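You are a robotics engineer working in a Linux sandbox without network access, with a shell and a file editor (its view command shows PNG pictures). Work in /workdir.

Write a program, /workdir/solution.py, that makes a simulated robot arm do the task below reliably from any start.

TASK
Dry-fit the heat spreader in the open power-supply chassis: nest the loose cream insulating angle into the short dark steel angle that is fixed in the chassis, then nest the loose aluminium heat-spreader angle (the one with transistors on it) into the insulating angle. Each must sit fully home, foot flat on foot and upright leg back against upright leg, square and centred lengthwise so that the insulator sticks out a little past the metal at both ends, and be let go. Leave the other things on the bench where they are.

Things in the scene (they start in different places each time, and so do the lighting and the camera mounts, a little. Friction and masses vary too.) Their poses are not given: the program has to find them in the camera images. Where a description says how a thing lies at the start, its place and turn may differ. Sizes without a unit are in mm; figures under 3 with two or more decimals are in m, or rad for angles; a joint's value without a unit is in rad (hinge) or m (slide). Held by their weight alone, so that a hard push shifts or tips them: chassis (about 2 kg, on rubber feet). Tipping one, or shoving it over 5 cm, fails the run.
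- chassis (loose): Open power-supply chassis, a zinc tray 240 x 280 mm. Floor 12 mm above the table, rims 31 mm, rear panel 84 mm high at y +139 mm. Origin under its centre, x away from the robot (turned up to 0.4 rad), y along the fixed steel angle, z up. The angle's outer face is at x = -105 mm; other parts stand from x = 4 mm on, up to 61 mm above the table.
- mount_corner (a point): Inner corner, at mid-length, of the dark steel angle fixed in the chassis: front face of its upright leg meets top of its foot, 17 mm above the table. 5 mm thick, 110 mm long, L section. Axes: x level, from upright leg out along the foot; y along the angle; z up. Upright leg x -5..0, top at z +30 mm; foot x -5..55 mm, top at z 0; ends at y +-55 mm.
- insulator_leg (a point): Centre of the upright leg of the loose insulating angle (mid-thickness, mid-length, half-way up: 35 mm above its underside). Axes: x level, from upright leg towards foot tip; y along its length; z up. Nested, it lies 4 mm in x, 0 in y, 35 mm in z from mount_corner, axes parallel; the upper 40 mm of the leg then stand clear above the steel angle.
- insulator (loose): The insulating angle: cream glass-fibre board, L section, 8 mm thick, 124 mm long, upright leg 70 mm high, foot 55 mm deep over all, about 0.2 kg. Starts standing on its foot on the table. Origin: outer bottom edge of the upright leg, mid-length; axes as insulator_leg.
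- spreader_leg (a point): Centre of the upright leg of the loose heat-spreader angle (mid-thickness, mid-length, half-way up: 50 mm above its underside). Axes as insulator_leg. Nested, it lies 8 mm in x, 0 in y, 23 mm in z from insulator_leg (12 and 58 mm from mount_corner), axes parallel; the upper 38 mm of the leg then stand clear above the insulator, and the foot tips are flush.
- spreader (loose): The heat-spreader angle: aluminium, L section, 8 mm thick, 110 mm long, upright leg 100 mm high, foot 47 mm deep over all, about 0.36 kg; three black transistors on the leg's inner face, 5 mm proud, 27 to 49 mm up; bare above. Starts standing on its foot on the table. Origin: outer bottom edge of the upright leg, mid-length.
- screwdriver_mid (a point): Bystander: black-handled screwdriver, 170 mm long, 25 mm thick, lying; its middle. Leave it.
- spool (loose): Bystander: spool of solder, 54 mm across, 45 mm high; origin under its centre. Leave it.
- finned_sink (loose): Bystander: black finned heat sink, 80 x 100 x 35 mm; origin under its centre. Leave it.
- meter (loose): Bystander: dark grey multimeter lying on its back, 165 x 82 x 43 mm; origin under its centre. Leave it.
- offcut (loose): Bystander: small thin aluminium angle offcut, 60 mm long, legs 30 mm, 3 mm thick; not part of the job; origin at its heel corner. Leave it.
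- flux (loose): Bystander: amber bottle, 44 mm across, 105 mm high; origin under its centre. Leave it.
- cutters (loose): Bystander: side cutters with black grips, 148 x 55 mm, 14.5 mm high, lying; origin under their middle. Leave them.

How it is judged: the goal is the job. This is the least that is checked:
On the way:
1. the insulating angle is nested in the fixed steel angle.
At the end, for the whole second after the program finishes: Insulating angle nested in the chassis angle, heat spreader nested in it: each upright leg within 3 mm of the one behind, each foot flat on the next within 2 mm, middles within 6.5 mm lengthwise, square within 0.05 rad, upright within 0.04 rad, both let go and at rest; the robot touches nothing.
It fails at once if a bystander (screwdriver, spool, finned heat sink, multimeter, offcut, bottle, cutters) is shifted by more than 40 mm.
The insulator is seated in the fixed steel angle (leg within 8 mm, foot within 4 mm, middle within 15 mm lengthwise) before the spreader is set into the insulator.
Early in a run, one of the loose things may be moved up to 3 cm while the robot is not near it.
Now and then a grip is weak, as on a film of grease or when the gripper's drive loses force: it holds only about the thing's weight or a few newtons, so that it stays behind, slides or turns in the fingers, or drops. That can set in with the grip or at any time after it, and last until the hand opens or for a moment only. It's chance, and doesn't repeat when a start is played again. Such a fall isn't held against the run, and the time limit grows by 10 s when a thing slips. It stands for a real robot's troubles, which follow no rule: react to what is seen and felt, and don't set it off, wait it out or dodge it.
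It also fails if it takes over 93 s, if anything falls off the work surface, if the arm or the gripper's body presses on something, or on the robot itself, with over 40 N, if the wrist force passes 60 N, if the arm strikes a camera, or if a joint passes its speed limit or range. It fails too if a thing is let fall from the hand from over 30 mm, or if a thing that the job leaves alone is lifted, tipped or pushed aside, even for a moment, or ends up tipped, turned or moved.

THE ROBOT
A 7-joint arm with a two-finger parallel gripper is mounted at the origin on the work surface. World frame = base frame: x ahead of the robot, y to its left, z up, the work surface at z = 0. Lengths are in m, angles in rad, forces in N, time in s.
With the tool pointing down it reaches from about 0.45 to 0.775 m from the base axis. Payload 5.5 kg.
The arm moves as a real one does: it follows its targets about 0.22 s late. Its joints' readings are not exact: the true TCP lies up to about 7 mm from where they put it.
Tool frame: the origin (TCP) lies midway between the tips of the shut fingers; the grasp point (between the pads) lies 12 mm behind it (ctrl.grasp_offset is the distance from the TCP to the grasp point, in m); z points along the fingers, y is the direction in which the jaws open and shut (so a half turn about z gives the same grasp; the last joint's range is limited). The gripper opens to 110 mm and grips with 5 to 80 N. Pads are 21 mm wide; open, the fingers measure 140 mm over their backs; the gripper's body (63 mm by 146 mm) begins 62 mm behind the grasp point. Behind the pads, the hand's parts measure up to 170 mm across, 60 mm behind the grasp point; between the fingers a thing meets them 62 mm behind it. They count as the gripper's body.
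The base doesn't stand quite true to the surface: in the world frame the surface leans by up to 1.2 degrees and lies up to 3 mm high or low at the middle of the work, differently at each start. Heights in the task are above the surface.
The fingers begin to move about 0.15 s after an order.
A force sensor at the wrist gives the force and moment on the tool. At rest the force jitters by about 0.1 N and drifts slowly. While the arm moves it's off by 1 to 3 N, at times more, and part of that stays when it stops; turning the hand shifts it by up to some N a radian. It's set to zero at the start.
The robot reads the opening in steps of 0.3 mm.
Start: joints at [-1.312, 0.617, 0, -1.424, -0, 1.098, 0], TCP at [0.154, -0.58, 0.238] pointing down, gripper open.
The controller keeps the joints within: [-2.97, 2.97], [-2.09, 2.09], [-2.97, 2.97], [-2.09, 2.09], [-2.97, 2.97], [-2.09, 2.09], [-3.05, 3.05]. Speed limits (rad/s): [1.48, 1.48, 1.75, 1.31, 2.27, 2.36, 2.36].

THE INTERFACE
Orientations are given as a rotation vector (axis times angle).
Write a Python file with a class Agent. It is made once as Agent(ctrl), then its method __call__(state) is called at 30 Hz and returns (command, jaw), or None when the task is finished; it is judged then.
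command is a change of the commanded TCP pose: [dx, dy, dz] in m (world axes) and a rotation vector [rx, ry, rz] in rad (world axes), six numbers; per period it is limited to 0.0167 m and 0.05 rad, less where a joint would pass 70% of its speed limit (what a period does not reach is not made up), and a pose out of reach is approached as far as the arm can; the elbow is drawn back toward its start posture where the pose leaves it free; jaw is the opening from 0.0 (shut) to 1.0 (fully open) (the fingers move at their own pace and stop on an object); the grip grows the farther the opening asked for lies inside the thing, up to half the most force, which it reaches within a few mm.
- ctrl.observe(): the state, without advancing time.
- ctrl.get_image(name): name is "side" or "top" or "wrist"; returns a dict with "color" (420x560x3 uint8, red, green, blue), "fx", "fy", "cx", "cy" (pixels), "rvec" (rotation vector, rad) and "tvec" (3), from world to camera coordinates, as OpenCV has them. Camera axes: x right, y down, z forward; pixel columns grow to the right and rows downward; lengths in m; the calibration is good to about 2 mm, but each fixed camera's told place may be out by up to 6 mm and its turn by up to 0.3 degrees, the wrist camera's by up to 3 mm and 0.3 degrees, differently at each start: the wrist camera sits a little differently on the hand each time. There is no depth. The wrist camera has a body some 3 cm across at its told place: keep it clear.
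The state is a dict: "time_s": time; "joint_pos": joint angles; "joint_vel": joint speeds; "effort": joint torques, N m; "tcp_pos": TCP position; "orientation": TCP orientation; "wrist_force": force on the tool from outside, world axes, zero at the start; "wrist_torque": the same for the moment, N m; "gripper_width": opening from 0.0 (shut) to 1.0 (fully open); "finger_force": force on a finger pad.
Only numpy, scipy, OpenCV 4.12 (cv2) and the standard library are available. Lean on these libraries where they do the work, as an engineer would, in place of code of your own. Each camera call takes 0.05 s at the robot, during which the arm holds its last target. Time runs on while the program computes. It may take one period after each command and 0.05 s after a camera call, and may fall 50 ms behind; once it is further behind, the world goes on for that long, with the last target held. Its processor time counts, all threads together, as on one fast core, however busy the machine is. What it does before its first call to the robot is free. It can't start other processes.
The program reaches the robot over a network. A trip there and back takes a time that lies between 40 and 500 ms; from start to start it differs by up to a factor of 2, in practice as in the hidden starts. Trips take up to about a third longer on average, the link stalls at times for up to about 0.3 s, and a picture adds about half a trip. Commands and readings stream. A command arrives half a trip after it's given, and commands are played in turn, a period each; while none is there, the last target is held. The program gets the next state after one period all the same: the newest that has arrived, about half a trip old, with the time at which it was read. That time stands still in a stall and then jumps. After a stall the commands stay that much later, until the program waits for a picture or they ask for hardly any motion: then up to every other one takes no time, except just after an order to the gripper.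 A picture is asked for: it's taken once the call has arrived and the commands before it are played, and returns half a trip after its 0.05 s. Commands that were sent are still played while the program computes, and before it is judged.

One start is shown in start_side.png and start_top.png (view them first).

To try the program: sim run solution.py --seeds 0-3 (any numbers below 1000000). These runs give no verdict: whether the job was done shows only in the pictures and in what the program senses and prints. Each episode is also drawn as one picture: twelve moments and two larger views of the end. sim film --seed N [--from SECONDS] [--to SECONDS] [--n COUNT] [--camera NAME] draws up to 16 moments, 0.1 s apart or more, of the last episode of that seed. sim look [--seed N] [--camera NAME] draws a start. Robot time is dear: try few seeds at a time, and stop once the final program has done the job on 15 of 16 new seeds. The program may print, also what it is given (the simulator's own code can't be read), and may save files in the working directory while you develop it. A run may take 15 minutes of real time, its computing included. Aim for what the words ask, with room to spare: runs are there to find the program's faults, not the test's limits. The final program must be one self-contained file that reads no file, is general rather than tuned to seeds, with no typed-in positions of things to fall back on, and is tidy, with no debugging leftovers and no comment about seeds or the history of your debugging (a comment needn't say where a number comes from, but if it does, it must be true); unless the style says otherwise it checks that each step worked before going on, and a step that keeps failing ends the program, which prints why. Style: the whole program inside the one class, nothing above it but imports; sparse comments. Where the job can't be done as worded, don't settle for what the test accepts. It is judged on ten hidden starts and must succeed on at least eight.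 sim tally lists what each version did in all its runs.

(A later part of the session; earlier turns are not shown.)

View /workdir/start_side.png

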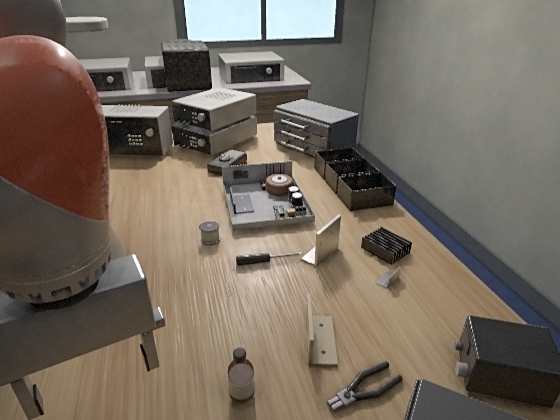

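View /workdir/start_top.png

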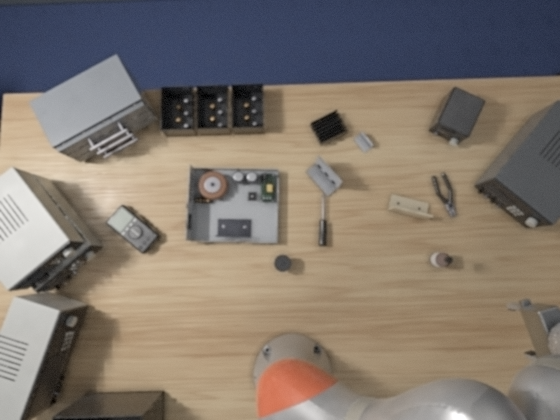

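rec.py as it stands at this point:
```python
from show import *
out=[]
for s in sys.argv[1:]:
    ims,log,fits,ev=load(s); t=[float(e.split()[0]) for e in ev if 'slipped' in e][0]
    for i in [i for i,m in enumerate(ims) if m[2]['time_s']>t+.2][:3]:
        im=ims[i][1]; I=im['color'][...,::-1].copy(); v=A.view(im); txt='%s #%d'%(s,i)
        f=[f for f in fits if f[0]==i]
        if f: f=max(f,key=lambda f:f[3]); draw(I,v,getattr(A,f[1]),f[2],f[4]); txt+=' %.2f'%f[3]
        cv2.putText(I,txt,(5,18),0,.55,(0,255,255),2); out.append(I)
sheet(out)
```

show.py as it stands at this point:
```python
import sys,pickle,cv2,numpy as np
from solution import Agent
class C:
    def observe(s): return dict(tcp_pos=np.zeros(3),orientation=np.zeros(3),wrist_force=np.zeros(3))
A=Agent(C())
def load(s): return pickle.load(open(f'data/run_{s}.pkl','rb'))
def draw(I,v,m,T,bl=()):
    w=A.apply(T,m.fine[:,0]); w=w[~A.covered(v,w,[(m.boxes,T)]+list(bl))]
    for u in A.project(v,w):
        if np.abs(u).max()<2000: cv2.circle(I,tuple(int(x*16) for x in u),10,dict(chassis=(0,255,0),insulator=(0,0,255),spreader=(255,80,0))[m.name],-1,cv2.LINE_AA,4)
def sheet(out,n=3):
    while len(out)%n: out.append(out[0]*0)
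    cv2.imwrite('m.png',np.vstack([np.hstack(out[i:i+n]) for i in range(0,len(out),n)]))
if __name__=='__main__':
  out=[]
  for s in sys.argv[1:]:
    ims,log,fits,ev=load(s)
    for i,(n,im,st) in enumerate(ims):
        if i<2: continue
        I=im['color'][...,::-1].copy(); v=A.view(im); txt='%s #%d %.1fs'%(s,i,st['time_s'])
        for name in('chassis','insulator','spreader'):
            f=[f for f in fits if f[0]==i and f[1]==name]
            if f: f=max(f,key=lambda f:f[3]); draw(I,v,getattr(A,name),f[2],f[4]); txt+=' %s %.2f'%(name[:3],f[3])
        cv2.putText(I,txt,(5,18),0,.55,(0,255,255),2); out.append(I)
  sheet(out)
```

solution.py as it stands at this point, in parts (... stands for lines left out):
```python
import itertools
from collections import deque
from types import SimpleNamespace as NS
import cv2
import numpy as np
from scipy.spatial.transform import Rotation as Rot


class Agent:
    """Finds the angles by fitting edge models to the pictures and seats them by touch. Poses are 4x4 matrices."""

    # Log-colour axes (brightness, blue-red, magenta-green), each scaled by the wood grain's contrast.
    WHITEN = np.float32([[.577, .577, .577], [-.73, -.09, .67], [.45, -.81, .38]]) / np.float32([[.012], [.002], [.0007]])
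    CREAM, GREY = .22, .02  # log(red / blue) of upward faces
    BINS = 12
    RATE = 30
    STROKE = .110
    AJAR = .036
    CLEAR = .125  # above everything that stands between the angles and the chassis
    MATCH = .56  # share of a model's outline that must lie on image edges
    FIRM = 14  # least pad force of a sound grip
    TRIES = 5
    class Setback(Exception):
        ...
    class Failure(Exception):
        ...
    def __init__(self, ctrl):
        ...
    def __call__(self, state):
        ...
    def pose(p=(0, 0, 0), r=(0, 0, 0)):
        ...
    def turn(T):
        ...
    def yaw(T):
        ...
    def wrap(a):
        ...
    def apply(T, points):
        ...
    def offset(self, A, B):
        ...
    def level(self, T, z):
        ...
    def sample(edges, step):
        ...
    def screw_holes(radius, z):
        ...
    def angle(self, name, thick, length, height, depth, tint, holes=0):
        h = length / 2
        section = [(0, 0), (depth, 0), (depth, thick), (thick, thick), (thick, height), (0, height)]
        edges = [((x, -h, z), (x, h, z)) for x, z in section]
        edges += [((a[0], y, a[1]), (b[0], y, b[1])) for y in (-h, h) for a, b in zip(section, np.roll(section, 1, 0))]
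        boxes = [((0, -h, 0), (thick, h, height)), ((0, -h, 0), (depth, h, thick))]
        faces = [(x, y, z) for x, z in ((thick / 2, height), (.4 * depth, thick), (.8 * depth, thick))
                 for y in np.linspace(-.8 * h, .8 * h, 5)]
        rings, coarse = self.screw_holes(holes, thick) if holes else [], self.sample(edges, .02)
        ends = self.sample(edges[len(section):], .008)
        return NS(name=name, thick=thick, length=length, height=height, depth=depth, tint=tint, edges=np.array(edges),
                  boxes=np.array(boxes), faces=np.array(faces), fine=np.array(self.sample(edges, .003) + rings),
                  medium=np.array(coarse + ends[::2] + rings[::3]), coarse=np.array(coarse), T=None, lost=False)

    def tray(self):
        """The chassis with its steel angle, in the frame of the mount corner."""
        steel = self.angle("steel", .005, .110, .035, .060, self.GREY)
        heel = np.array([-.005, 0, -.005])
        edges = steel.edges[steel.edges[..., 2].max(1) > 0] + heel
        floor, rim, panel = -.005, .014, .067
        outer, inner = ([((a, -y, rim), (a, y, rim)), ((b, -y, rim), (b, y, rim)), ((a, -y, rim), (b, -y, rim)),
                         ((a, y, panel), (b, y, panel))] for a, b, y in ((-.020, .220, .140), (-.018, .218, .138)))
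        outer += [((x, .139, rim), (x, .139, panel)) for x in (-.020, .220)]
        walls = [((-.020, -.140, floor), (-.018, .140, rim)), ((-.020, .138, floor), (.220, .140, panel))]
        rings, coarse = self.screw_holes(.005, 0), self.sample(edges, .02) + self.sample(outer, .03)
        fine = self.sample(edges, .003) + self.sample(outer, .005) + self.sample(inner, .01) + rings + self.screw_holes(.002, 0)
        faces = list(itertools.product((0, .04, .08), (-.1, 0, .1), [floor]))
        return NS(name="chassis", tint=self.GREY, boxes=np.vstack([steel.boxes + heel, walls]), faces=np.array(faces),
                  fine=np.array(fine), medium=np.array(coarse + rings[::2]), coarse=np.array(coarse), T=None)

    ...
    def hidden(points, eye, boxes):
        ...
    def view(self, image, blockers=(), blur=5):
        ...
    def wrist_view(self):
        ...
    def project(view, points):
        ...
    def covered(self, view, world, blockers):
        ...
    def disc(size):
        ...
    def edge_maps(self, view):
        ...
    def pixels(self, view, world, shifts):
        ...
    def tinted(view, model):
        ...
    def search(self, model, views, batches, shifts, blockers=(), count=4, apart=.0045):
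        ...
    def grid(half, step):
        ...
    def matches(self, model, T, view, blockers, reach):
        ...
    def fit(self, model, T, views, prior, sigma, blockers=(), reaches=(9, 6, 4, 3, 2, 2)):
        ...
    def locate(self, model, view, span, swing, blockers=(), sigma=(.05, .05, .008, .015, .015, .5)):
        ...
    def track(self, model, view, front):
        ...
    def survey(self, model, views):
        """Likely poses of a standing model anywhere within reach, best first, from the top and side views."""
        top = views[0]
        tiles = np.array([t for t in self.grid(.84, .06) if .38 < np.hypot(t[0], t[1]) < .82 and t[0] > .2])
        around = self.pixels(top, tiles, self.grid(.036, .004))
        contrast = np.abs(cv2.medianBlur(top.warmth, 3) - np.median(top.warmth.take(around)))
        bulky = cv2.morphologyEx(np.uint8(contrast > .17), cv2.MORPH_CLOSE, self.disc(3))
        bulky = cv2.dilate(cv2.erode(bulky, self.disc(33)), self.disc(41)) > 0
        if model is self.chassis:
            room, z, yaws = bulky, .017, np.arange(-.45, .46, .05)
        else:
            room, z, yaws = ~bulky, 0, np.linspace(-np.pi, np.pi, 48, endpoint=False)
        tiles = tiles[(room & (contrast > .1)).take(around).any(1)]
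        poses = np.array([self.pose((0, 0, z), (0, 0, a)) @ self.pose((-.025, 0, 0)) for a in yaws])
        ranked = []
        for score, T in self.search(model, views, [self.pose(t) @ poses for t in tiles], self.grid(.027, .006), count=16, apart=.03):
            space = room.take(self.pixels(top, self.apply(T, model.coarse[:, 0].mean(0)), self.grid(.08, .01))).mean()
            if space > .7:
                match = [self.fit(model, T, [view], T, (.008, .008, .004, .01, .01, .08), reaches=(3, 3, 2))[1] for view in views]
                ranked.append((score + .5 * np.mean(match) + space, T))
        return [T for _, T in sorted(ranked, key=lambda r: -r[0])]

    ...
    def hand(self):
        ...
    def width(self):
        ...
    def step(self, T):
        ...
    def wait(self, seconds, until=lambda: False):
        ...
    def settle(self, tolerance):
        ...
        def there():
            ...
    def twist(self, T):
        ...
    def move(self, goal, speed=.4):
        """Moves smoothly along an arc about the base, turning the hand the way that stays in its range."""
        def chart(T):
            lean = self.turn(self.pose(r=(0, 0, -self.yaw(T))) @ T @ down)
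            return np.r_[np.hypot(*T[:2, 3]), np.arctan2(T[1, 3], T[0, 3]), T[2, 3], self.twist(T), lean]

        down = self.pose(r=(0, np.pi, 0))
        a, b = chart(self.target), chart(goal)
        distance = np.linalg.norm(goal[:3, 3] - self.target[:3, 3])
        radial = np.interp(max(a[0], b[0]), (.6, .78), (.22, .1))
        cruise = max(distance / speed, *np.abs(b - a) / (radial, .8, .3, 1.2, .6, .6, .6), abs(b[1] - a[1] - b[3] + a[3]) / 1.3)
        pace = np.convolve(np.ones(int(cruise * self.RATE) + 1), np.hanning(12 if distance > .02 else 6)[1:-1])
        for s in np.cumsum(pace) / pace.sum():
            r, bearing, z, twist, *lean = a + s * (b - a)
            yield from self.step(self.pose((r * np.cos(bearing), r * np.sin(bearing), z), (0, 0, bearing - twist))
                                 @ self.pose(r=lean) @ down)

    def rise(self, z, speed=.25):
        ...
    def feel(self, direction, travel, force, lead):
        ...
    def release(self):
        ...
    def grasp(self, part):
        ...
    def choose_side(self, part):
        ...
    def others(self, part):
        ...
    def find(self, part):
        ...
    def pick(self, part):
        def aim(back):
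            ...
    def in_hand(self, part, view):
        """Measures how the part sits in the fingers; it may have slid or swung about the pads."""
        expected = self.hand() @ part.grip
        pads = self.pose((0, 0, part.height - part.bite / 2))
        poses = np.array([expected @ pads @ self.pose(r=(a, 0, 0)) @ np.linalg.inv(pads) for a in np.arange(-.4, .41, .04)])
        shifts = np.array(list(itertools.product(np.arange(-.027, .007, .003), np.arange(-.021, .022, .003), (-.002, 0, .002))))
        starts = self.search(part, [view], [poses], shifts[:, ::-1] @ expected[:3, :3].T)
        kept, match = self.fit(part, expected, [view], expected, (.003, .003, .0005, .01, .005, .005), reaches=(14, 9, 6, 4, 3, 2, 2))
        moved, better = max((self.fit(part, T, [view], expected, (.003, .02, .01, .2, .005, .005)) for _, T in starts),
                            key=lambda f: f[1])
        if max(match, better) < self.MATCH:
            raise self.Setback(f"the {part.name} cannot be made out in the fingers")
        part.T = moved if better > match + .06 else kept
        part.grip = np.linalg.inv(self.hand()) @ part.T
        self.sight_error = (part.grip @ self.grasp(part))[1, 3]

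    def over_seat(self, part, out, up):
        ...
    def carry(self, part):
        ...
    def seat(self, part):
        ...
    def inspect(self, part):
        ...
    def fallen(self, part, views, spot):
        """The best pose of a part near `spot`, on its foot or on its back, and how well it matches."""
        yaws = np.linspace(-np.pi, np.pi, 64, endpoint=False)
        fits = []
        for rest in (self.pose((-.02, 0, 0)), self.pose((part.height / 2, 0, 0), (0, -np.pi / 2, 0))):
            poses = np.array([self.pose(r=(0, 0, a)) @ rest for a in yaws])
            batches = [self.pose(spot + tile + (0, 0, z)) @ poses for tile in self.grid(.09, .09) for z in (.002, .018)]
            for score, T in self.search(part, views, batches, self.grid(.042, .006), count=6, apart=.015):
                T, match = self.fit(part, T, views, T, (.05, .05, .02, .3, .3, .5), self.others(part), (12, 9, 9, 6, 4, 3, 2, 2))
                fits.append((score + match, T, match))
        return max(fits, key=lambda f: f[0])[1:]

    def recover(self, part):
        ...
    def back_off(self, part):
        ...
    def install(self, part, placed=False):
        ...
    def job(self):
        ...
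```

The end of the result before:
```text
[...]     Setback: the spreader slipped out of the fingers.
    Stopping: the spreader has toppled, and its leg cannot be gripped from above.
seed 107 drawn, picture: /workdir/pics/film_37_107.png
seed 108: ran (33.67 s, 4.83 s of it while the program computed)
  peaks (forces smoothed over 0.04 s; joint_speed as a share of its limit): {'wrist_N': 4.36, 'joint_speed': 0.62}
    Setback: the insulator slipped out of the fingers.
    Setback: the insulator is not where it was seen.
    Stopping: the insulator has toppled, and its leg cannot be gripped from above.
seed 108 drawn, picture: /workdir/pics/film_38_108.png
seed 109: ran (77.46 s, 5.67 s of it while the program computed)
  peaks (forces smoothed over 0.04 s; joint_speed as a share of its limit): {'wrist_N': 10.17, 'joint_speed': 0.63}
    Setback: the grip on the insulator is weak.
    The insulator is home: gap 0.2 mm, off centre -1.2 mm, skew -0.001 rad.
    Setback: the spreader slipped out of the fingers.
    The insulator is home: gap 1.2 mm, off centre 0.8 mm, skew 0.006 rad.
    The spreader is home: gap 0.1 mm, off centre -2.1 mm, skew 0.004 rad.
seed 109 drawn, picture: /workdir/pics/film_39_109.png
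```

```bash
cd /workdir; python3 rec.py 107 108 109; cp m.png m0.png; python3 show.py 108; python3 -c "
import cv2;cv2.imwrite('m.png',np.vstack([cv2.imread('m0.png'),cv2.imread('m.png')[-840:]]))"
```

View /workdir/m.png

```text
Traceback (most recent call last):
  File "<string>", line 2, in <module>
    import cv2;cv2.imwrite('m.png',np.vstack([cv2.imread('m0.png'),cv2.imread('m.png')[-840:]]))
                                   ^^
NameError: name 'np' is not defined
```

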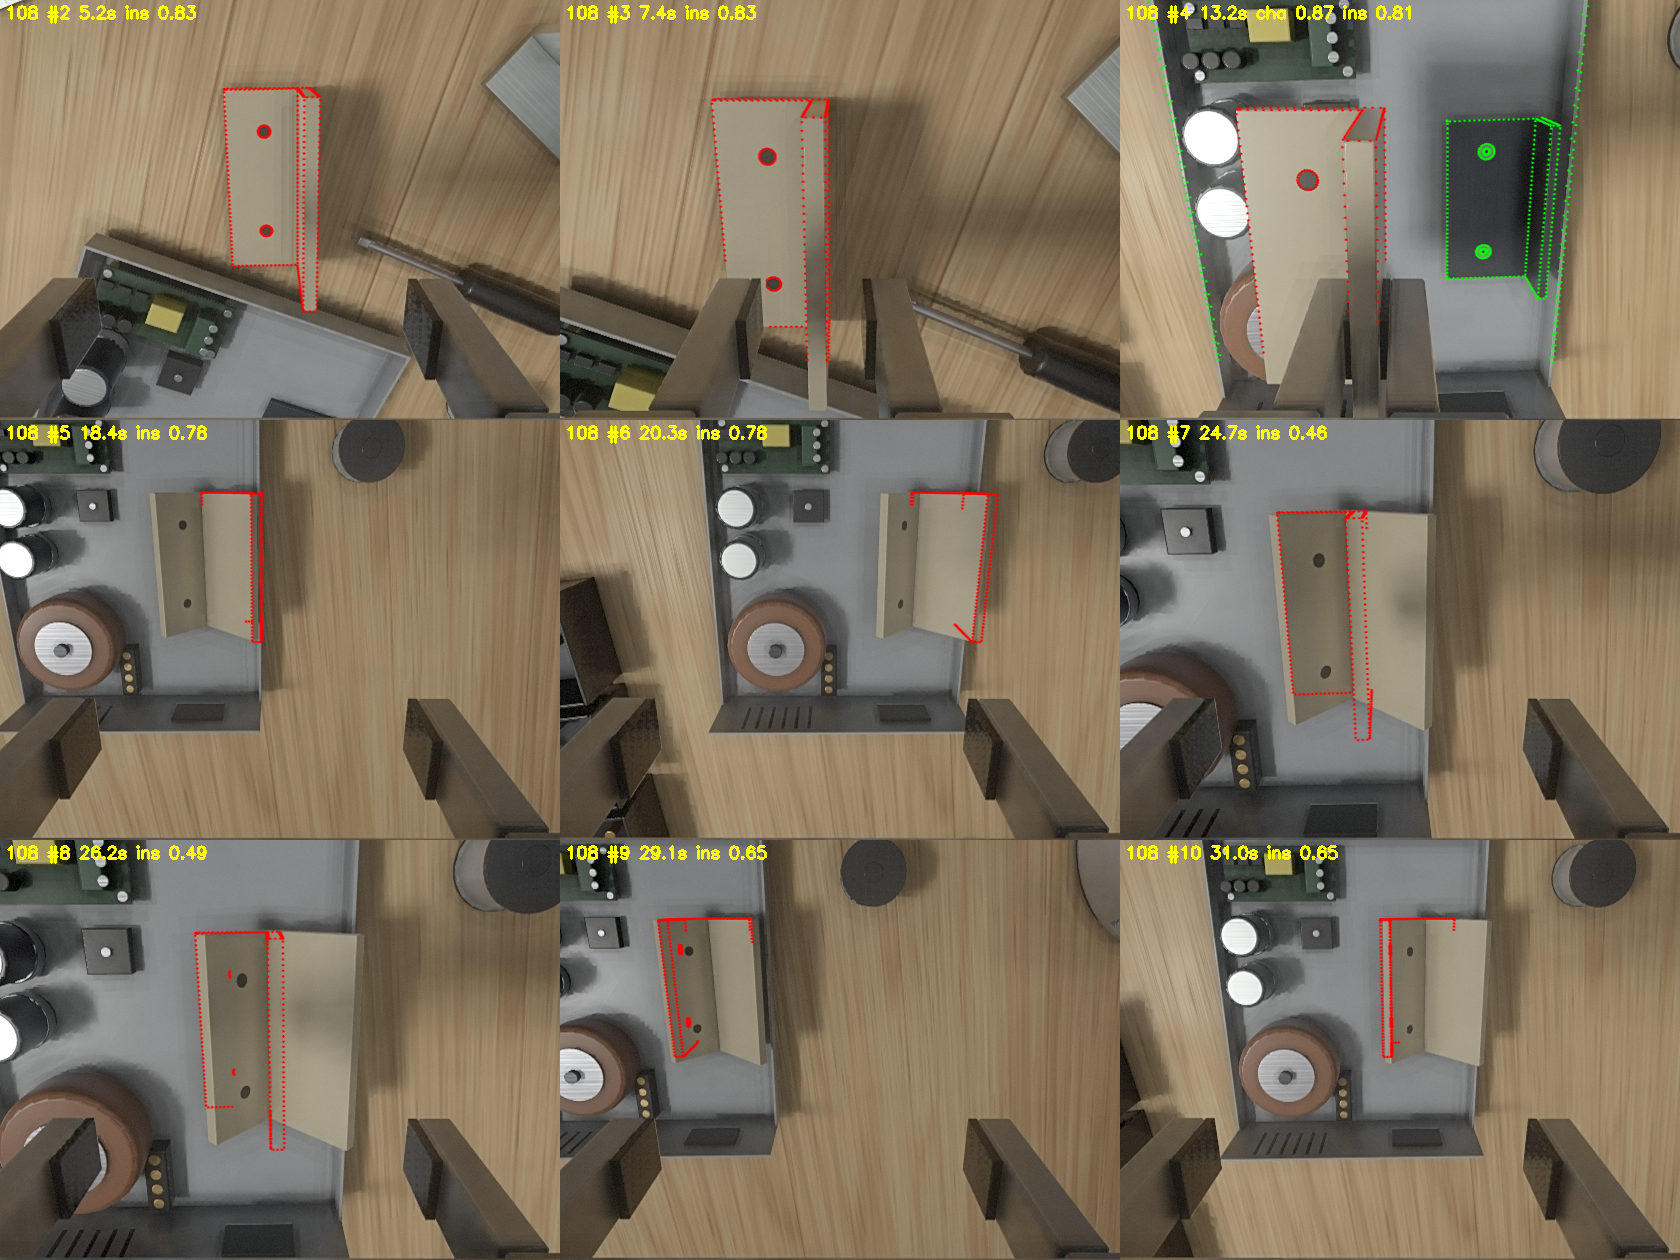

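```bash
cd /workdir; python3 - <<'E'
s=open('solution.py').read()
def rep(a,b):
    global s
    assert s.count(a)==1,a
    s=s.replace(a,b)
rep("(.05, .05, .02, .3, .3, .5), self.others(part), (12,","(.05, .05, .02, .3, .3, .5), reaches=(12,")
rep("thick=thick, length=length, ","thick=thick, ")
rep("""    WHITEN = np.float32([[.577, .577, .577], [-.73, -.09, .67], [.45, -.81, .38]]) / np.float32([[.012], [.002], [.0007]])""","""    WHITEN = (np.float32([[.577, .577, .577], [-.73, -.09, .67], [.45, -.81, .38]])
              / np.float32([[.012], [.002], [.0007]]))""")
rep("""        fine = self.sample(edges, .003) + self.sample(outer, .005) + self.sample(inner, .01) + rings + self.screw_holes(.002, 0)""","""        fine = (self.sample(edges, .003) + self.sample(outer, .005) + self.sample(inner, .01)
                + rings + self.screw_holes(.002, 0))""")
rep("""        ranked = []
        for score, T in self.search(model, views, [self.pose(t) @ poses for t in tiles], self.grid""","""        batches, ranked = [self.pose(t) @ poses for t in tiles], []
        for score, T in self.search(model, views, batches, self.grid""")
rep("reaches=(3, 3, 2))[1] for view in views]","reaches=(3, 3, 2))[1]\n                         for view in views]")
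rep(".6, .6, .6), abs(",".6, .6, .6),\n                     abs(")
rep("""        shifts = np.array(list(itertools.product(np.arange(-.027, .007, .003), np.arange(-.021, .022, .003), (-.002, 0, .002))))
""","""        slides = itertools.product(np.arange(-.027, .007, .003), np.arange(-.021, .022, .003), (-.002, 0, .002))
""")
rep("shifts[:, ::-1] @ expected","np.array([(x, y, z) for z, y, x in slides]) @ expected")
rep(".01, .005, .005), reaches=(14",".01, .005, .005),\n                               reaches=(14")
rep(".2, .005, .005)) for _, T in starts),\n                            key=",".2, .005, .005))\n                             for _, T in starts), key=")
open('solution.py','w').write(s)
E
awk 'length>122' solution.py | wc -l; sed -n '/def locate/,$p' solution.py; sim run solution.py --seeds 200-207 | grep -v printed
```

```text
3
    def locate(self, model, view, span, swing, blockers=(), sigma=(.05, .05, .008, .015, .015, .5)):
        """Finds a standing model in a wrist view, within `span` and `swing` of where it is believed to be."""
        poses = np.array([model.T @ self.pose(r=(0, 0, a)) for a in np.arange(-swing, swing + .01, .04)])
        starts = self.search(model, [view], [self.pose((0, 0, z * sigma[2])) @ poses for z in (-.8, 0, .8)],
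                             self.grid(span, .003), blockers)
        fits = [self.fit(model, T, [view], model.T, sigma, blockers) for T in [model.T] + [T for _, T in starts]]
        return max(fits, key=lambda f: f[1])

    def track(self, model, view, front):
        """Updates the pose of a model that has not moved and is now partly hidden by `front`."""
        fits = [self.fit(model, model.T @ self.pose((x, 0, 0)), [view], model.T, (.003, .003, .0007, .002, .002, .01),
                         [(front.boxes, front.T)], (5, 4, 3, 2, 2)) for x in (-.002, 0, .002)]
        T, match = max(fits, key=lambda f: f[1])
        if match < self.MATCH:
            T, match = self.locate(model, view, .015, .08, [(front.boxes, front.T)], (.02, .02, .001, .003, .003, .1))
        if match < self.MATCH:
            raise self.Setback(f"the {model.name} is not where it was seen")
        model.T = T

    def survey(self, model, views):
        """Likely poses of a standing model anywhere within reach, best first, from the top and side views."""
        top = views[0]
        tiles = np.array([t for t in self.grid(.84, .06) if .38 < np.hypot(t[0], t[1]) < .82 and t[0] > .2])
        around = self.pixels(top, tiles, self.grid(.036, .004))
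        contrast = np.abs(cv2.medianBlur(top.warmth, 3) - np.median(top.warmth.take(around)))
        bulky = cv2.morphologyEx(np.uint8(contrast > .17), cv2.MORPH_CLOSE, self.disc(3))
        bulky = cv2.dilate(cv2.erode(bulky, self.disc(33)), self.disc(41)) > 0
        if model is self.chassis:
            room, z, yaws = bulky, .017, np.arange(-.45, .46, .05)
        else:
            room, z, yaws = ~bulky, 0, np.linspace(-np.pi, np.pi, 48, endpoint=False)
        tiles = tiles[(room & (contrast > .1)).take(around).any(1)]
        poses = np.array([self.pose((0, 0, z), (0, 0, a)) @ self.pose((-.025, 0, 0)) for a in yaws])
        batches, ranked = [self.pose(t) @ poses for t in tiles], []
        for score, T in self.search(model, views, batches, self.grid(.027, .006), count=16, apart=.03):
            space = room.take(self.pixels(top, self.apply(T, model.coarse[:, 0].mean(0)), self.grid(.08, .01))).mean()
            if space > .7:
                match = [self.fit(model, T, [view], T, (.008, .008, .004, .01, .01, .08), reaches=(3, 3, 2))[1]
                         for view in views]
                ranked.append((score + .5 * np.mean(match) + space, T))
        return [T for _, T in sorted(ranked, key=lambda r: -r[0])]

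    # ---- motion ----

    def hand(self):
        return self.pose(self.state["tcp_pos"], self.state["orientation"])

    def width(self):
        return self.state["gripper_width"] * self.STROKE

    def step(self, T):
        command = np.r_[T[:3, 3] - self.target[:3, 3], self.turn(T @ np.linalg.inv(self.target))]
        self.target = T
        yield command, self.opening / self.STROKE
        if self.held and self.width() < self.held.thick / 2:
            raise self.Setback(f"the {self.held.name} slipped out of the fingers")

    def wait(self, seconds, until=lambda: False):
        for _ in range(round(seconds * self.RATE)):
            if until():
                return True
            yield from self.step(self.target)
        return False

    def settle(self, tolerance):
        """Waits for the arm; if it stops short, makes up the rest once."""
        def there():
            return np.linalg.norm(self.offset(self.hand(), self.target) * (1, 1, 1, .15, .15, .15)) < tolerance

        if not (yield from self.wait(1.6, there)):
            goal, self.target = self.target, self.hand()
            yield from self.move(goal, .1)
            if not (yield from self.wait(1.4, there)):
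                self.target = self.hand()

    def twist(self, T):
        """About the angle of the last joint at a downward hand pose."""
        return self.wrap(np.arctan2(T[1, 3], T[0, 3]) - self.yaw(T))

    def move(self, goal, speed=.4):
        """Moves smoothly along an arc about the base, turning the hand the way that stays in its range."""
        def chart(T):
            lean = self.turn(self.pose(r=(0, 0, -self.yaw(T))) @ T @ down)
            return np.r_[np.hypot(*T[:2, 3]), np.arctan2(T[1, 3], T[0, 3]), T[2, 3], self.twist(T), lean]

        down = self.pose(r=(0, np.pi, 0))
        a, b = chart(self.target), chart(goal)
        distance = np.linalg.norm(goal[:3, 3] - self.target[:3, 3])
        radial = np.interp(max(a[0], b[0]), (.6, .78), (.22, .1))
        cruise = max(distance / speed, *np.abs(b - a) / (radial, .8, .3, 1.2, .6, .6, .6),
                     abs(b[1] - a[1] - b[3] + a[3]) / 1.3)
        pace = np.convolve(np.ones(int(cruise * self.RATE) + 1), np.hanning(12 if distance > .02 else 6)[1:-1])
        for s in np.cumsum(pace) / pace.sum():
            r, bearing, z, twist, *lean = a + s * (b - a)
            yield from self.step(self.pose((r * np.cos(bearing), r * np.sin(bearing), z), (0, 0, bearing - twist))
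                                 @ self.pose(r=lean) @ down)

    def rise(self, z, speed=.25):
        if self.target[2, 3] < z:
            yield from self.move(self.pose((0, 0, z - self.target[2, 3])) @ self.target, speed)

    def feel(self, direction, travel, force, lead):
        """Advances until the wrist feels `force`. The target never leads the last reading by more than `lead`,
        which bounds the overshoot however slow the link is."""
        start, rest, sent = self.target, np.mean(self.forces, 0), 0
        for _ in range(10 * self.RATE):
            gone = (self.state["tcp_pos"] - start[:3, 3]) @ direction
            if (rest - self.state["wrist_force"]) @ direction > force:
                yield from self.step(self.pose(gone * direction) @ start)
                return True
            if gone > travel - lead / 2:
                break
            sent = max(sent, min(sent + lead / 10, gone + lead, travel))
            yield from self.step(self.pose(sent * direction) @ start)
        return False

    def release(self):
        self.held, self.opening = None, self.AJAR
        if not (yield from self.wait(2.5, lambda: self.width() > self.AJAR / 2)):
            raise self.Setback("the fingers do not open")

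    # ---- the job ----

    def grasp(self, part):
        """The hand's pose in the part's frame, with the camera towards the part's `side` end."""
        return (self.pose((part.thick / 2, 0, part.height - part.bite), (0, 0, part.side * np.pi / 2))
                @ self.pose(r=(0, np.pi, 0)))

    def choose_side(self, part):
        costs = {}
        for part.side in (-1, 1):
            now, pick, place = map(self.twist, (self.target, part.T @ self.grasp(part), self.chassis.T @ self.grasp(part)))
            costs[part.side] = max(abs(pick - now), 1) + max(abs(place - pick), 1) + 100 * max(abs(pick) - 2.5, 0)
        part.side = min(costs, key=costs.get)

    def others(self, part):
        return [(m.boxes, m.T) for m in (self.chassis, self.insulator, self.spreader) if m is not part]

    def find(self, part):
        self.choose_side(part)
        yield from self.rise(self.CLEAR + .03)
        self.opening = self.STROKE
        for aside in (.025, .05):
            yield from self.move(self.level(part.T, self.CLEAR) @ self.pose((aside, 0, 0)) @ self.grasp(part))
            T, match = self.locate(part, (yield from self.wrist_view()), .045, .32, self.others(part))
            if match > self.MATCH:
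                part.T = T
                return
        part.lost = True
        raise self.Setback(f"the {part.name} is not where it was seen")

    def pick(self, part):
        def aim(back):
            return part.T @ self.grasp(part) @ self.pose((0, -self.sight_error, -back))

        self.opening = self.AJAR
        run = part.bite + .014
        yield from self.move(aim(run + .025), .25)
        for _ in range(3):
            yield from self.move(aim(run), .15)
            T, match = self.locate(part, (yield from self.wrist_view()), .036, .24, self.others(part),
                                   (.05, .05, .002, .008, .008, .5))
            if match < self.MATCH:
                raise self.Setback(f"the {part.name} cannot be made out under the fingers")
            part.T = T
            if np.linalg.norm(self.offset(self.hand(), aim(run)) * (1, 1, 1, .05, .05, .05)) < .007:
                break
        else:
            raise self.Setback(f"the hand cannot line up with the {part.name}")
        yield from self.move(aim(0), .08)
        yield from self.settle(.003)
        self.opening = 0
        yield from self.wait(2.5, lambda: self.width() < part.thick + .002)
        yield from self.wait(.15)
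        if abs(self.width() - part.thick) > .003:
            raise self.Setback(f"the fingers missed the {part.name}")
        self.held, part.grip, part.leads = part, np.linalg.inv(aim(0)) @ part.T, []
        yield from self.move(self.pose(.002 * part.T[:3, 0] + (0, 0, .004)) @ self.target, .04)
        yield from self.settle(.001)
        if self.state["finger_force"] < self.FIRM:
            yield from self.release()
            raise self.Setback(f"the grip on the {part.name} is weak")
        yield from self.rise(self.CLEAR + part.height - part.bite)
        yield from self.settle(.04)

    def in_hand(self, part, view):
        """Measures how the part sits in the fingers; it may have slid or swung about the pads."""
        expected = self.hand() @ part.grip
        pads = self.pose((0, 0, part.height - part.bite / 2))
        poses = np.array([expected @ pads @ self.pose(r=(a, 0, 0)) @ np.linalg.inv(pads) for a in np.arange(-.4, .41, .04)])
        slides = itertools.product(np.arange(-.027, .007, .003), np.arange(-.021, .022, .003), (-.002, 0, .002))
        starts = self.search(part, [view], [poses], np.array([(x, y, z) for z, y, x in slides]) @ expected[:3, :3].T)
        kept, match = self.fit(part, expected, [view], expected, (.003, .003, .0005, .01, .005, .005),
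                               reaches=(14, 9, 6, 4, 3, 2, 2))
        moved, better = max((self.fit(part, T, [view], expected, (.003, .02, .01, .2, .005, .005))
                             for _, T in starts), key=lambda f: f[1])
        if max(match, better) < self.MATCH:
            raise self.Setback(f"the {part.name} cannot be made out in the fingers")
        part.T = moved if better > match + .06 else kept
        part.grip = np.linalg.inv(self.hand()) @ part.T
        self.sight_error = (part.grip @ self.grasp(part))[1, 3]

    def over_seat(self, part, out, up):
        return part.base.T @ part.seat @ self.pose((out, 0, up)) @ np.linalg.inv(part.grip)

    def carry(self, part):
        """Brings the part close to its seat. Both are measured in one picture, so that the camera's errors cancel."""
        base = part.base
        for aside in (.075, .095):
            yield from self.move(self.level(base.T, self.CLEAR) @ self.pose((aside, .02 * part.side, 0)) @ self.grasp(part), .3)
            view = yield from self.wrist_view()
            self.in_hand(part, view)
            T, match = self.locate(base, view, .045, .2, [(part.boxes, part.T)])
            if match > self.MATCH:
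                break
        else:
            raise self.Setback(f"the {base.name} cannot be made out")
        self.chassis.T, base.T = T @ np.linalg.inv(base.T) @ self.chassis.T, T
        for _ in range(3):
            yield from self.move(self.over_seat(part, .025, .04), .2)
            view = yield from self.wrist_view()
            self.in_hand(part, view)
            self.track(base, view, part)
            if np.linalg.norm(self.offset(self.target, self.over_seat(part, .025, .04))[:3]) < .006:
                break

    def seat(self, part):
        out, _, up = part.base.T[:3, :3].T
        yield from self.move(self.over_seat(part, .004, .004), .08)
        yield from self.settle(.0005)
        yield from self.wait(.2)
        if not (yield from self.feel(-out, .010, 3, .0015)):
            raise self.Setback(f"the {part.name} did not meet the leg behind it")
        yield from self.wait(.7)
        # In a weak grip the foot is down but cannot be felt; the inspection decides.
        yield from self.feel(-up, .010, 4, .001)
        yield from self.wait(.3)
        part.T = part.base.T @ part.seat
        yield from self.release()

    def inspect(self, part):
        base = part.base
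        yield from self.rise(part.T[2, 3] + part.height + .02)
        self.opening = self.STROKE
        yield from self.move(self.level(part.T, self.CLEAR) @ self.pose((.01, .045 * part.side, 0)) @ self.grasp(part))
        view = yield from self.wrist_view()
        self.track(base, view, part)
        home = part.T = base.T @ part.seat
        part.T, match = self.locate(part, view, .015, .12, self.others(part), (.02, .02, .0003, .002, .002, .2))
        error = self.offset(home, part.T)
        part.lost = match < self.MATCH
        if part.lost:
            raise self.Setback(f"the {part.name} is not seen standing on its seat")
        report = f"gap {1e3 * error[0]:.1f} mm, off centre {1e3 * error[1]:.1f} mm, skew {error[5]:.3f} rad"
        if error[0] > .002 or (np.abs(error) > (.004, .004, .002, .025, .025, .025)).any():
            raise self.Setback(f"the {part.name} is not home: {report}")
        print(f"The {part.name} is home: {report}.")

    def fallen(self, part, views, spot):
        """The best pose of a part near `spot`, on its foot or on its back, and how well it matches."""
        yaws = np.linspace(-np.pi, np.pi, 64, endpoint=False)
        fits = []
        for rest in (self.pose((-.02, 0, 0)), self.pose((part.height / 2, 0, 0), (0, -np.pi / 2, 0))):
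            poses = np.array([self.pose(r=(0, 0, a)) @ rest for a in yaws])
            batches = [self.pose(spot + tile + (0, 0, z)) @ poses for tile in self.grid(.09, .09) for z in (.002, .018)]
            for score, T in self.search(part, views, batches, self.grid(.042, .006), count=6, apart=.015):
                T, match = self.fit(part, T, views, T, (.05, .05, .02, .3, .3, .5), reaches=(12, 9, 9, 6, 4, 3, 2, 2))
                fits.append((score + match, T, match))
        return max(fits, key=lambda f: f[0])[1:]

    def recover(self, part):
        """Looks for a lost part from two sides of where it was last."""
        self.opening = self.STROKE
        above = self.level(part.T, .3 - part.height + part.bite)
        yield from self.rise(.3)
        views = []
        for x in (-.06, .08):
            yield from self.move(above @ self.pose((x, 0, 0)) @ self.grasp(part))
            views.append((yield from self.wrist_view()))
        T, match = self.fallen(part, views, above[:3, 3] * (1, 1, 0))
        if match > self.MATCH and T[2, 2] > .85:
            part.T, part.lost = T, False
            return
        if part.leads:
            part.T = part.leads.pop(0)
        elif match > self.MATCH:
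            raise self.Failure(f"the {part.name} has toppled, and its leg cannot be gripped from above")
        raise self.Setback(f"the {part.name} is not to be found")

    def back_off(self, part):
        if self.held and self.width() < part.thick / 2:
            part.T, part.lost, self.held = self.hand() @ part.grip, True, None
        if not self.held:
            yield from self.release()
        yield from self.rise(self.CLEAR + part.height - part.bite)

    def install(self, part, placed=False):
        for attempt in range(self.TRIES):
            try:
                if attempt:
                    yield from self.back_off(part)
                if part.lost:
                    yield from self.recover(part)
                    if part.base is self.insulator and np.linalg.norm(self.offset(part.base.T, part.T)[:3]) < .15:
                        yield from self.install(part.base, placed=True)
                if attempt or not placed:
                    if not self.held:
                        yield from self.find(part)
                        yield from self.pick(part)
                    yield from self.carry(part)
                    yield from self.seat(part)
                yield from self.inspect(part)
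                return
            except self.Setback as reason:
                print(f"Setback: {reason}.")
        raise self.Failure(f"the {part.name} could not be seated in {self.TRIES} tries")

    def job(self):
        try:
            views = [self.view(self.ctrl.get_image(name)) for name in ("top", "side")]
            for model in (self.chassis, self.insulator, self.spreader):
                model.leads = self.survey(model, views)
                if not model.leads:
                    raise self.Failure(f"the {model.name} is not to be seen on the bench")
                model.T = model.leads.pop(0)
            for part in (self.insulator, self.spreader):
                yield from self.install(part)
        except self.Failure as reason:
            print(f"Stopping: {reason}.")
seed 200: ran (50.55 s, 3.17 s of it while the program computed)
  peaks (forces smoothed over 0.04 s; joint_speed as a share of its limit): {'wrist_N': 15.84, 'joint_speed': 0.44}
    The insulator is home: gap -0.1 mm, off centre -1.9 mm, skew 0.002 rad.
    The spreader is home: gap 0.3 mm, off centre -1.9 mm, skew 0.003 rad.
seed 201: ran (50.97 s, 3.25 s of it while the program computed)
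  peaks (forces smoothed over 0.04 s; joint_speed as a share of its limit): {'wrist_N': 12.06, 'joint_speed': 0.48}
    The insulator is home: gap 0.5 mm, off centre 0.0 mm, skew -0.001 rad.
    The spreader is home: gap -0.1 mm, off centre 1.2 mm, skew -0.004 rad.
seed 202: ran (48.92 s, 3.32 s of it while the program computed)
  peaks (forces smoothed over 0.04 s; joint_speed as a share of its limit): {'wrist_N': 21.95, 'joint_speed': 0.5}
    The insulator is home: gap 0.3 mm, off centre -0.8 mm, skew -0.001 rad.
    The spreader is home: gap -0.3 mm, off centre -1.0 mm, skew 0.004 rad.
seed 203: ran (56.52 s, 3.63 s of it while the program computed)
  peaks (forces smoothed over 0.04 s; joint_speed as a share of its limit): {'wrist_N': 14.3, 'joint_speed': 0.49}
    Setback: the grip on the insulator is weak.
    The insulator is home: gap -0.0 mm, off centre -1.6 mm, skew -0.002 rad.
    The spreader is home: gap 0.2 mm, off centre 0.8 mm, skew -0.003 rad.
seed 204: ran (45.28 s, 3.3 s of it while the program computed)
  peaks (forces smoothed over 0.04 s; joint_speed as a share of its limit): {'wrist_N': 11.06, 'joint_speed': 0.49}
    The insulator is home: gap 0.3 mm, off centre -0.2 mm, skew -0.002 rad.
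    The spreader is home: gap 0.0 mm, off centre -1.8 mm, skew 0.003 rad.
seed 205: ran (51.71 s, 3.57 s of it while the program computed)
  peaks (forces smoothed over 0.04 s; joint_speed as a share of its limit): {'wrist_N': 14.8, 'joint_speed': 0.48}
    The insulator is home: gap 0.4 mm, off centre -0.1 mm, skew -0.002 rad.
    Setback: the grip on the spreader is weak.
    The spreader is home: gap -0.1 mm, off centre -1.3 mm, skew 0.004 rad.
seed 206: ran (45.58 s, 2.92 s of it while the program computed)
  peaks (forces smoothed over 0.04 s; joint_speed as a share of its limit): {'wrist_N': 10.2, 'joint_speed': 0.49}
    The insulator is home: gap -0.2 mm, off centre -1.9 mm, skew 0.008 rad.
    The spreader is home: gap 0.3 mm, off centre -1.0 mm, skew 0.001 rad.
seed 207: ran (48.01 s, 3.45 s of it while the program computed)
  peaks (forces smoothed over 0.04 s; joint_speed as a share of its limit): {'wrist_N': 20.97, 'joint_speed': 0.48}
    The insulator is home: gap 0.1 mm, off centre -0.9 mm, skew 0.000 rad.
    The spreader is home: gap 0.3 mm, off centre 0.8 mm, skew -0.004 rad.
seed 200 drawn, picture: /workdir/pics/film_47_200.png
seed 201 drawn, picture: /workdir/pics/film_47_201.png
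seed 202 drawn, picture: /workdir/pics/film_47_202.png
seed 203 drawn, picture: /workdir/pics/film_47_203.png
seed 204 drawn, picture: /workdir/pics/film_47_204.png
seed 205 drawn, picture: /workdir/pics/film_47_205.png
seed 206 drawn, picture: /workdir/pics/film_47_206.png
seed 207 drawn, picture: /workdir/pics/film_47_207.png
8 run
```

```bash
cd /workdir; sim run solution.py --seeds 208-215 | grep -v -e printed -e drawn; python3 -c "
import cv2,glob,numpy as np
o=[]
for s in range(200,216):
    I=cv2.imread(glob.glob(f'pics/film_*_{s}.png')[0])[675+110:,130:430]; I=cv2.resize(I,None,fx=1.4,fy=1.4,interpolation=cv2.INTER_CUBIC); cv2.putText(I,str(s),(5,22),0,.7,(0,255,255),2); o.append(I)
cv2.imwrite('m.png',np.vstack([np.hstack(o[i:i+4]) for i in range(0,16,4)]))"; sim tally | tail -8
```

View /workdir/m.png

```text
seed 208: ran (52.19 s, 3.27 s of it while the program computed)
  peaks (forces smoothed over 0.04 s; joint_speed as a share of its limit): {'wrist_N': 21.07, 'joint_speed': 0.49}
    The insulator is home: gap 0.1 mm, off centre -0.7 mm, skew 0.002 rad.
    The spreader is home: gap -0.0 mm, off centre -0.6 mm, skew -0.000 rad.
seed 209: ran (44.82 s, 3.23 s of it while the program computed)
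  peaks (forces smoothed over 0.04 s; joint_speed as a share of its limit): {'wrist_N': 9.67, 'joint_speed': 0.49}
    The insulator is home: gap 0.4 mm, off centre 0.7 mm, skew -0.001 rad.
    The spreader is home: gap -0.4 mm, off centre -0.8 mm, skew 0.007 rad.
seed 210: ran (46.43 s, 3.18 s of it while the program computed)
  peaks (forces smoothed over 0.04 s; joint_speed as a share of its limit): {'wrist_N': 21.39, 'joint_speed': 0.49}
    The insulator is home: gap -0.0 mm, off centre -1.3 mm, skew 0.001 rad.
    The spreader is home: gap -0.1 mm, off centre -1.4 mm, skew 0.002 rad.
seed 211: ran (46.53 s, 3.55 s of it while the program computed)
  peaks (forces smoothed over 0.04 s; joint_speed as a share of its limit): {'wrist_N': 15.96, 'joint_speed': 0.5}
    The insulator is home: gap 0.2 mm, off centre -0.8 mm, skew 0.001 rad.
    The spreader is home: gap 0.3 mm, off centre -0.7 mm, skew -0.002 rad.
seed 212: ran (46.88 s, 3.42 s of it while the program computed)
  peaks (forces smoothed over 0.04 s; joint_speed as a share of its limit): {'wrist_N': 19.86, 'joint_speed': 0.49}
    The insulator is home: gap -0.1 mm, off centre -0.8 mm, skew 0.006 rad.
    The spreader is home: gap -0.2 mm, off centre 0.5 mm, skew -0.002 rad.
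seed 213: ran (45.69 s, 3.12 s of it while the program computed)
  peaks (forces smoothed over 0.04 s; joint_speed as a share of its limit): {'wrist_N': 12.64, 'joint_speed': 0.49}
    The insulator is home: gap 0.6 mm, off centre -0.2 mm, skew 0.000 rad.
    The spreader is home: gap 0.1 mm, off centre -1.1 mm, skew 0.002 rad.
seed 214: ran (46.57 s, 3.16 s of it while the program computed)
  peaks (forces smoothed over 0.04 s; joint_speed as a share of its limit): {'wrist_N': 17.37, 'joint_speed': 0.33}
    The insulator is home: gap 0.5 mm, off centre -1.2 mm, skew -0.001 rad.
    The spreader is home: gap 0.0 mm, off centre -0.0 mm, skew -0.001 rad.
seed 215: ran (48.86 s, 3.42 s of it while the program computed)
  peaks (forces smoothed over 0.04 s; joint_speed as a share of its limit): {'wrist_N': 20.97, 'joint_speed': 0.47}
    The insulator is home: gap 0.4 mm, off centre -0.5 mm, skew -0.000 rad.
    The spreader is home: gap 0.4 mm, off centre -1.3 mm, skew 0.005 rad.
8 run
version 25, dev/d103.py: 1 runs, on seeds 103; peak wrist force 10 N, highest fall 77 mm, largest shift of a thing to be left alone 0 mm
version 26, dev/d105.py: 1 runs, on seeds 105; peak wrist force 15 N, highest fall 99 mm, largest shift of a thing to be left alone 8 mm
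version 27, dev/d106.py: 1 runs, on seeds 106; peak wrist force 4 N, highest fall 58 mm, largest shift of a thing to be left alone 0 mm
version 28, dev/d107.py: 1 runs, on seeds 107; peak wrist force 10 N, highest fall 70 mm, largest shift of a thing to be left alone 24 mm
version 29, dev/d107.py: 1 runs, on seeds 107; peak wrist force 10 N, highest fall 81 mm, largest shift of a thing to be left alone 8 mm
version 30, dev/d108.py: 1 runs, on seeds 108; peak wrist force 4 N, highest fall 29 mm, largest shift of a thing to be left alone 0 mm
version 31, dev/d109.py: 1 runs, on seeds 109; peak wrist force 10 N, highest fall 22 mm, largest shift of a thing to be left alone 0 mm
version 32, solution.py as it stands: 16 runs, on seeds 200-215; peak wrist force 22 N, highest fall 0 mm, largest shift of a thing to be left alone 0 mm
```

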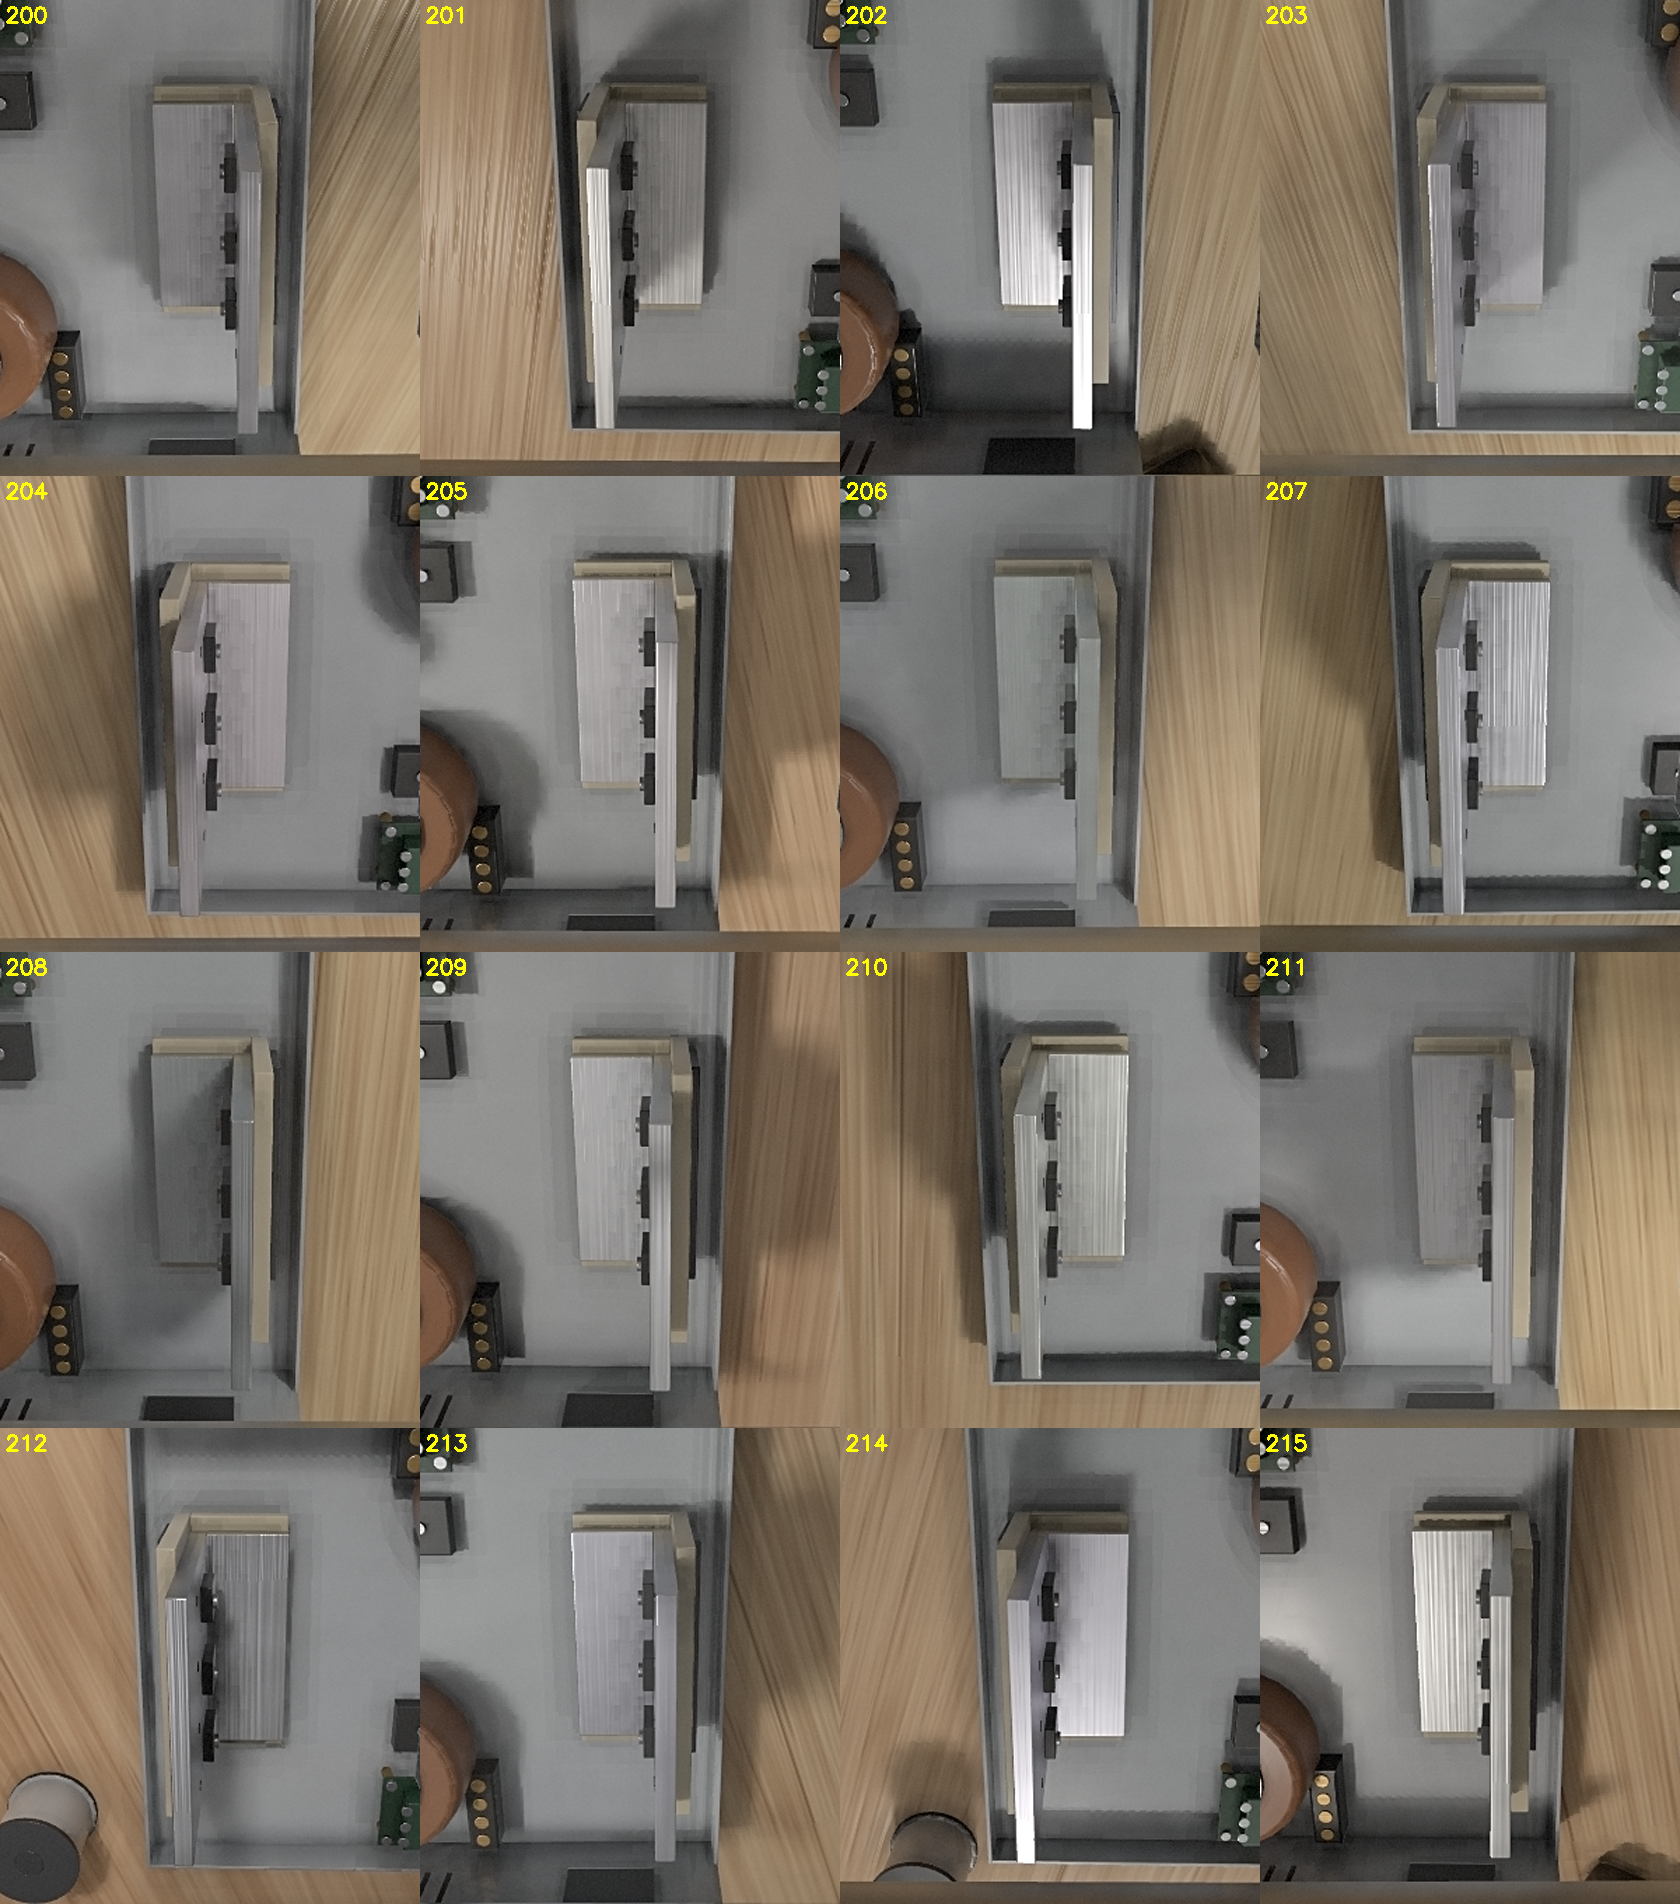

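```bash
cd /workdir; sim tally | cut -c1-190
```

```text
versions 1-20: 28 runs
version 21, dev/d19.py: 1 runs, on seeds 19; peak wrist force 20 N, highest fall 0 mm, largest shift of a thing to be left alone 0 mm
version 22, dev/d20.py: 1 runs, on seeds 20; peak wrist force 25 N, highest fall 0 mm, largest shift of a thing to be left alone 0 mm
version 23, dev/d101.py: 1 runs, on seeds 101; peak wrist force 10 N, highest fall 87 mm, largest shift of a thing to be left alone 82 mm
version 24, dev/d102.py: 1 runs, on seeds 102; peak wrist force 16 N, highest fall 93 mm, largest shift of a thing to be left alone 9 mm
version 25, dev/d103.py: 1 runs, on seeds 103; peak wrist force 10 N, highest fall 77 mm, largest shift of a thing to be left alone 0 mm
version 26, dev/d105.py: 1 runs, on seeds 105; peak wrist force 15 N, highest fall 99 mm, largest shift of a thing to be left alone 8 mm
version 27, dev/d106.py: 1 runs, on seeds 106; peak wrist force 4 N, highest fall 58 mm, largest shift of a thing to be left alone 0 mm
version 28, dev/d107.py: 1 runs, on seeds 107; peak wrist force 10 N, highest fall 70 mm, largest shift of a thing to be left alone 24 mm
version 29, dev/d107.py: 1 runs, on seeds 107; peak wrist force 10 N, highest fall 81 mm, largest shift of a thing to be left alone 8 mm
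version 30, dev/d108.py: 1 runs, on seeds 108; peak wrist force 4 N, highest fall 29 mm, largest shift of a thing to be left alone 0 mm
version 31, dev/d109.py: 1 runs, on seeds 109; peak wrist force 10 N, highest fall 22 mm, largest shift of a thing to be left alone 0 mm
version 32, solution.py as it stands: 16 runs, on seeds 200-215; peak wrist force 22 N, highest fall 0 mm, largest shift of a thing to be left alone 0 mm
```

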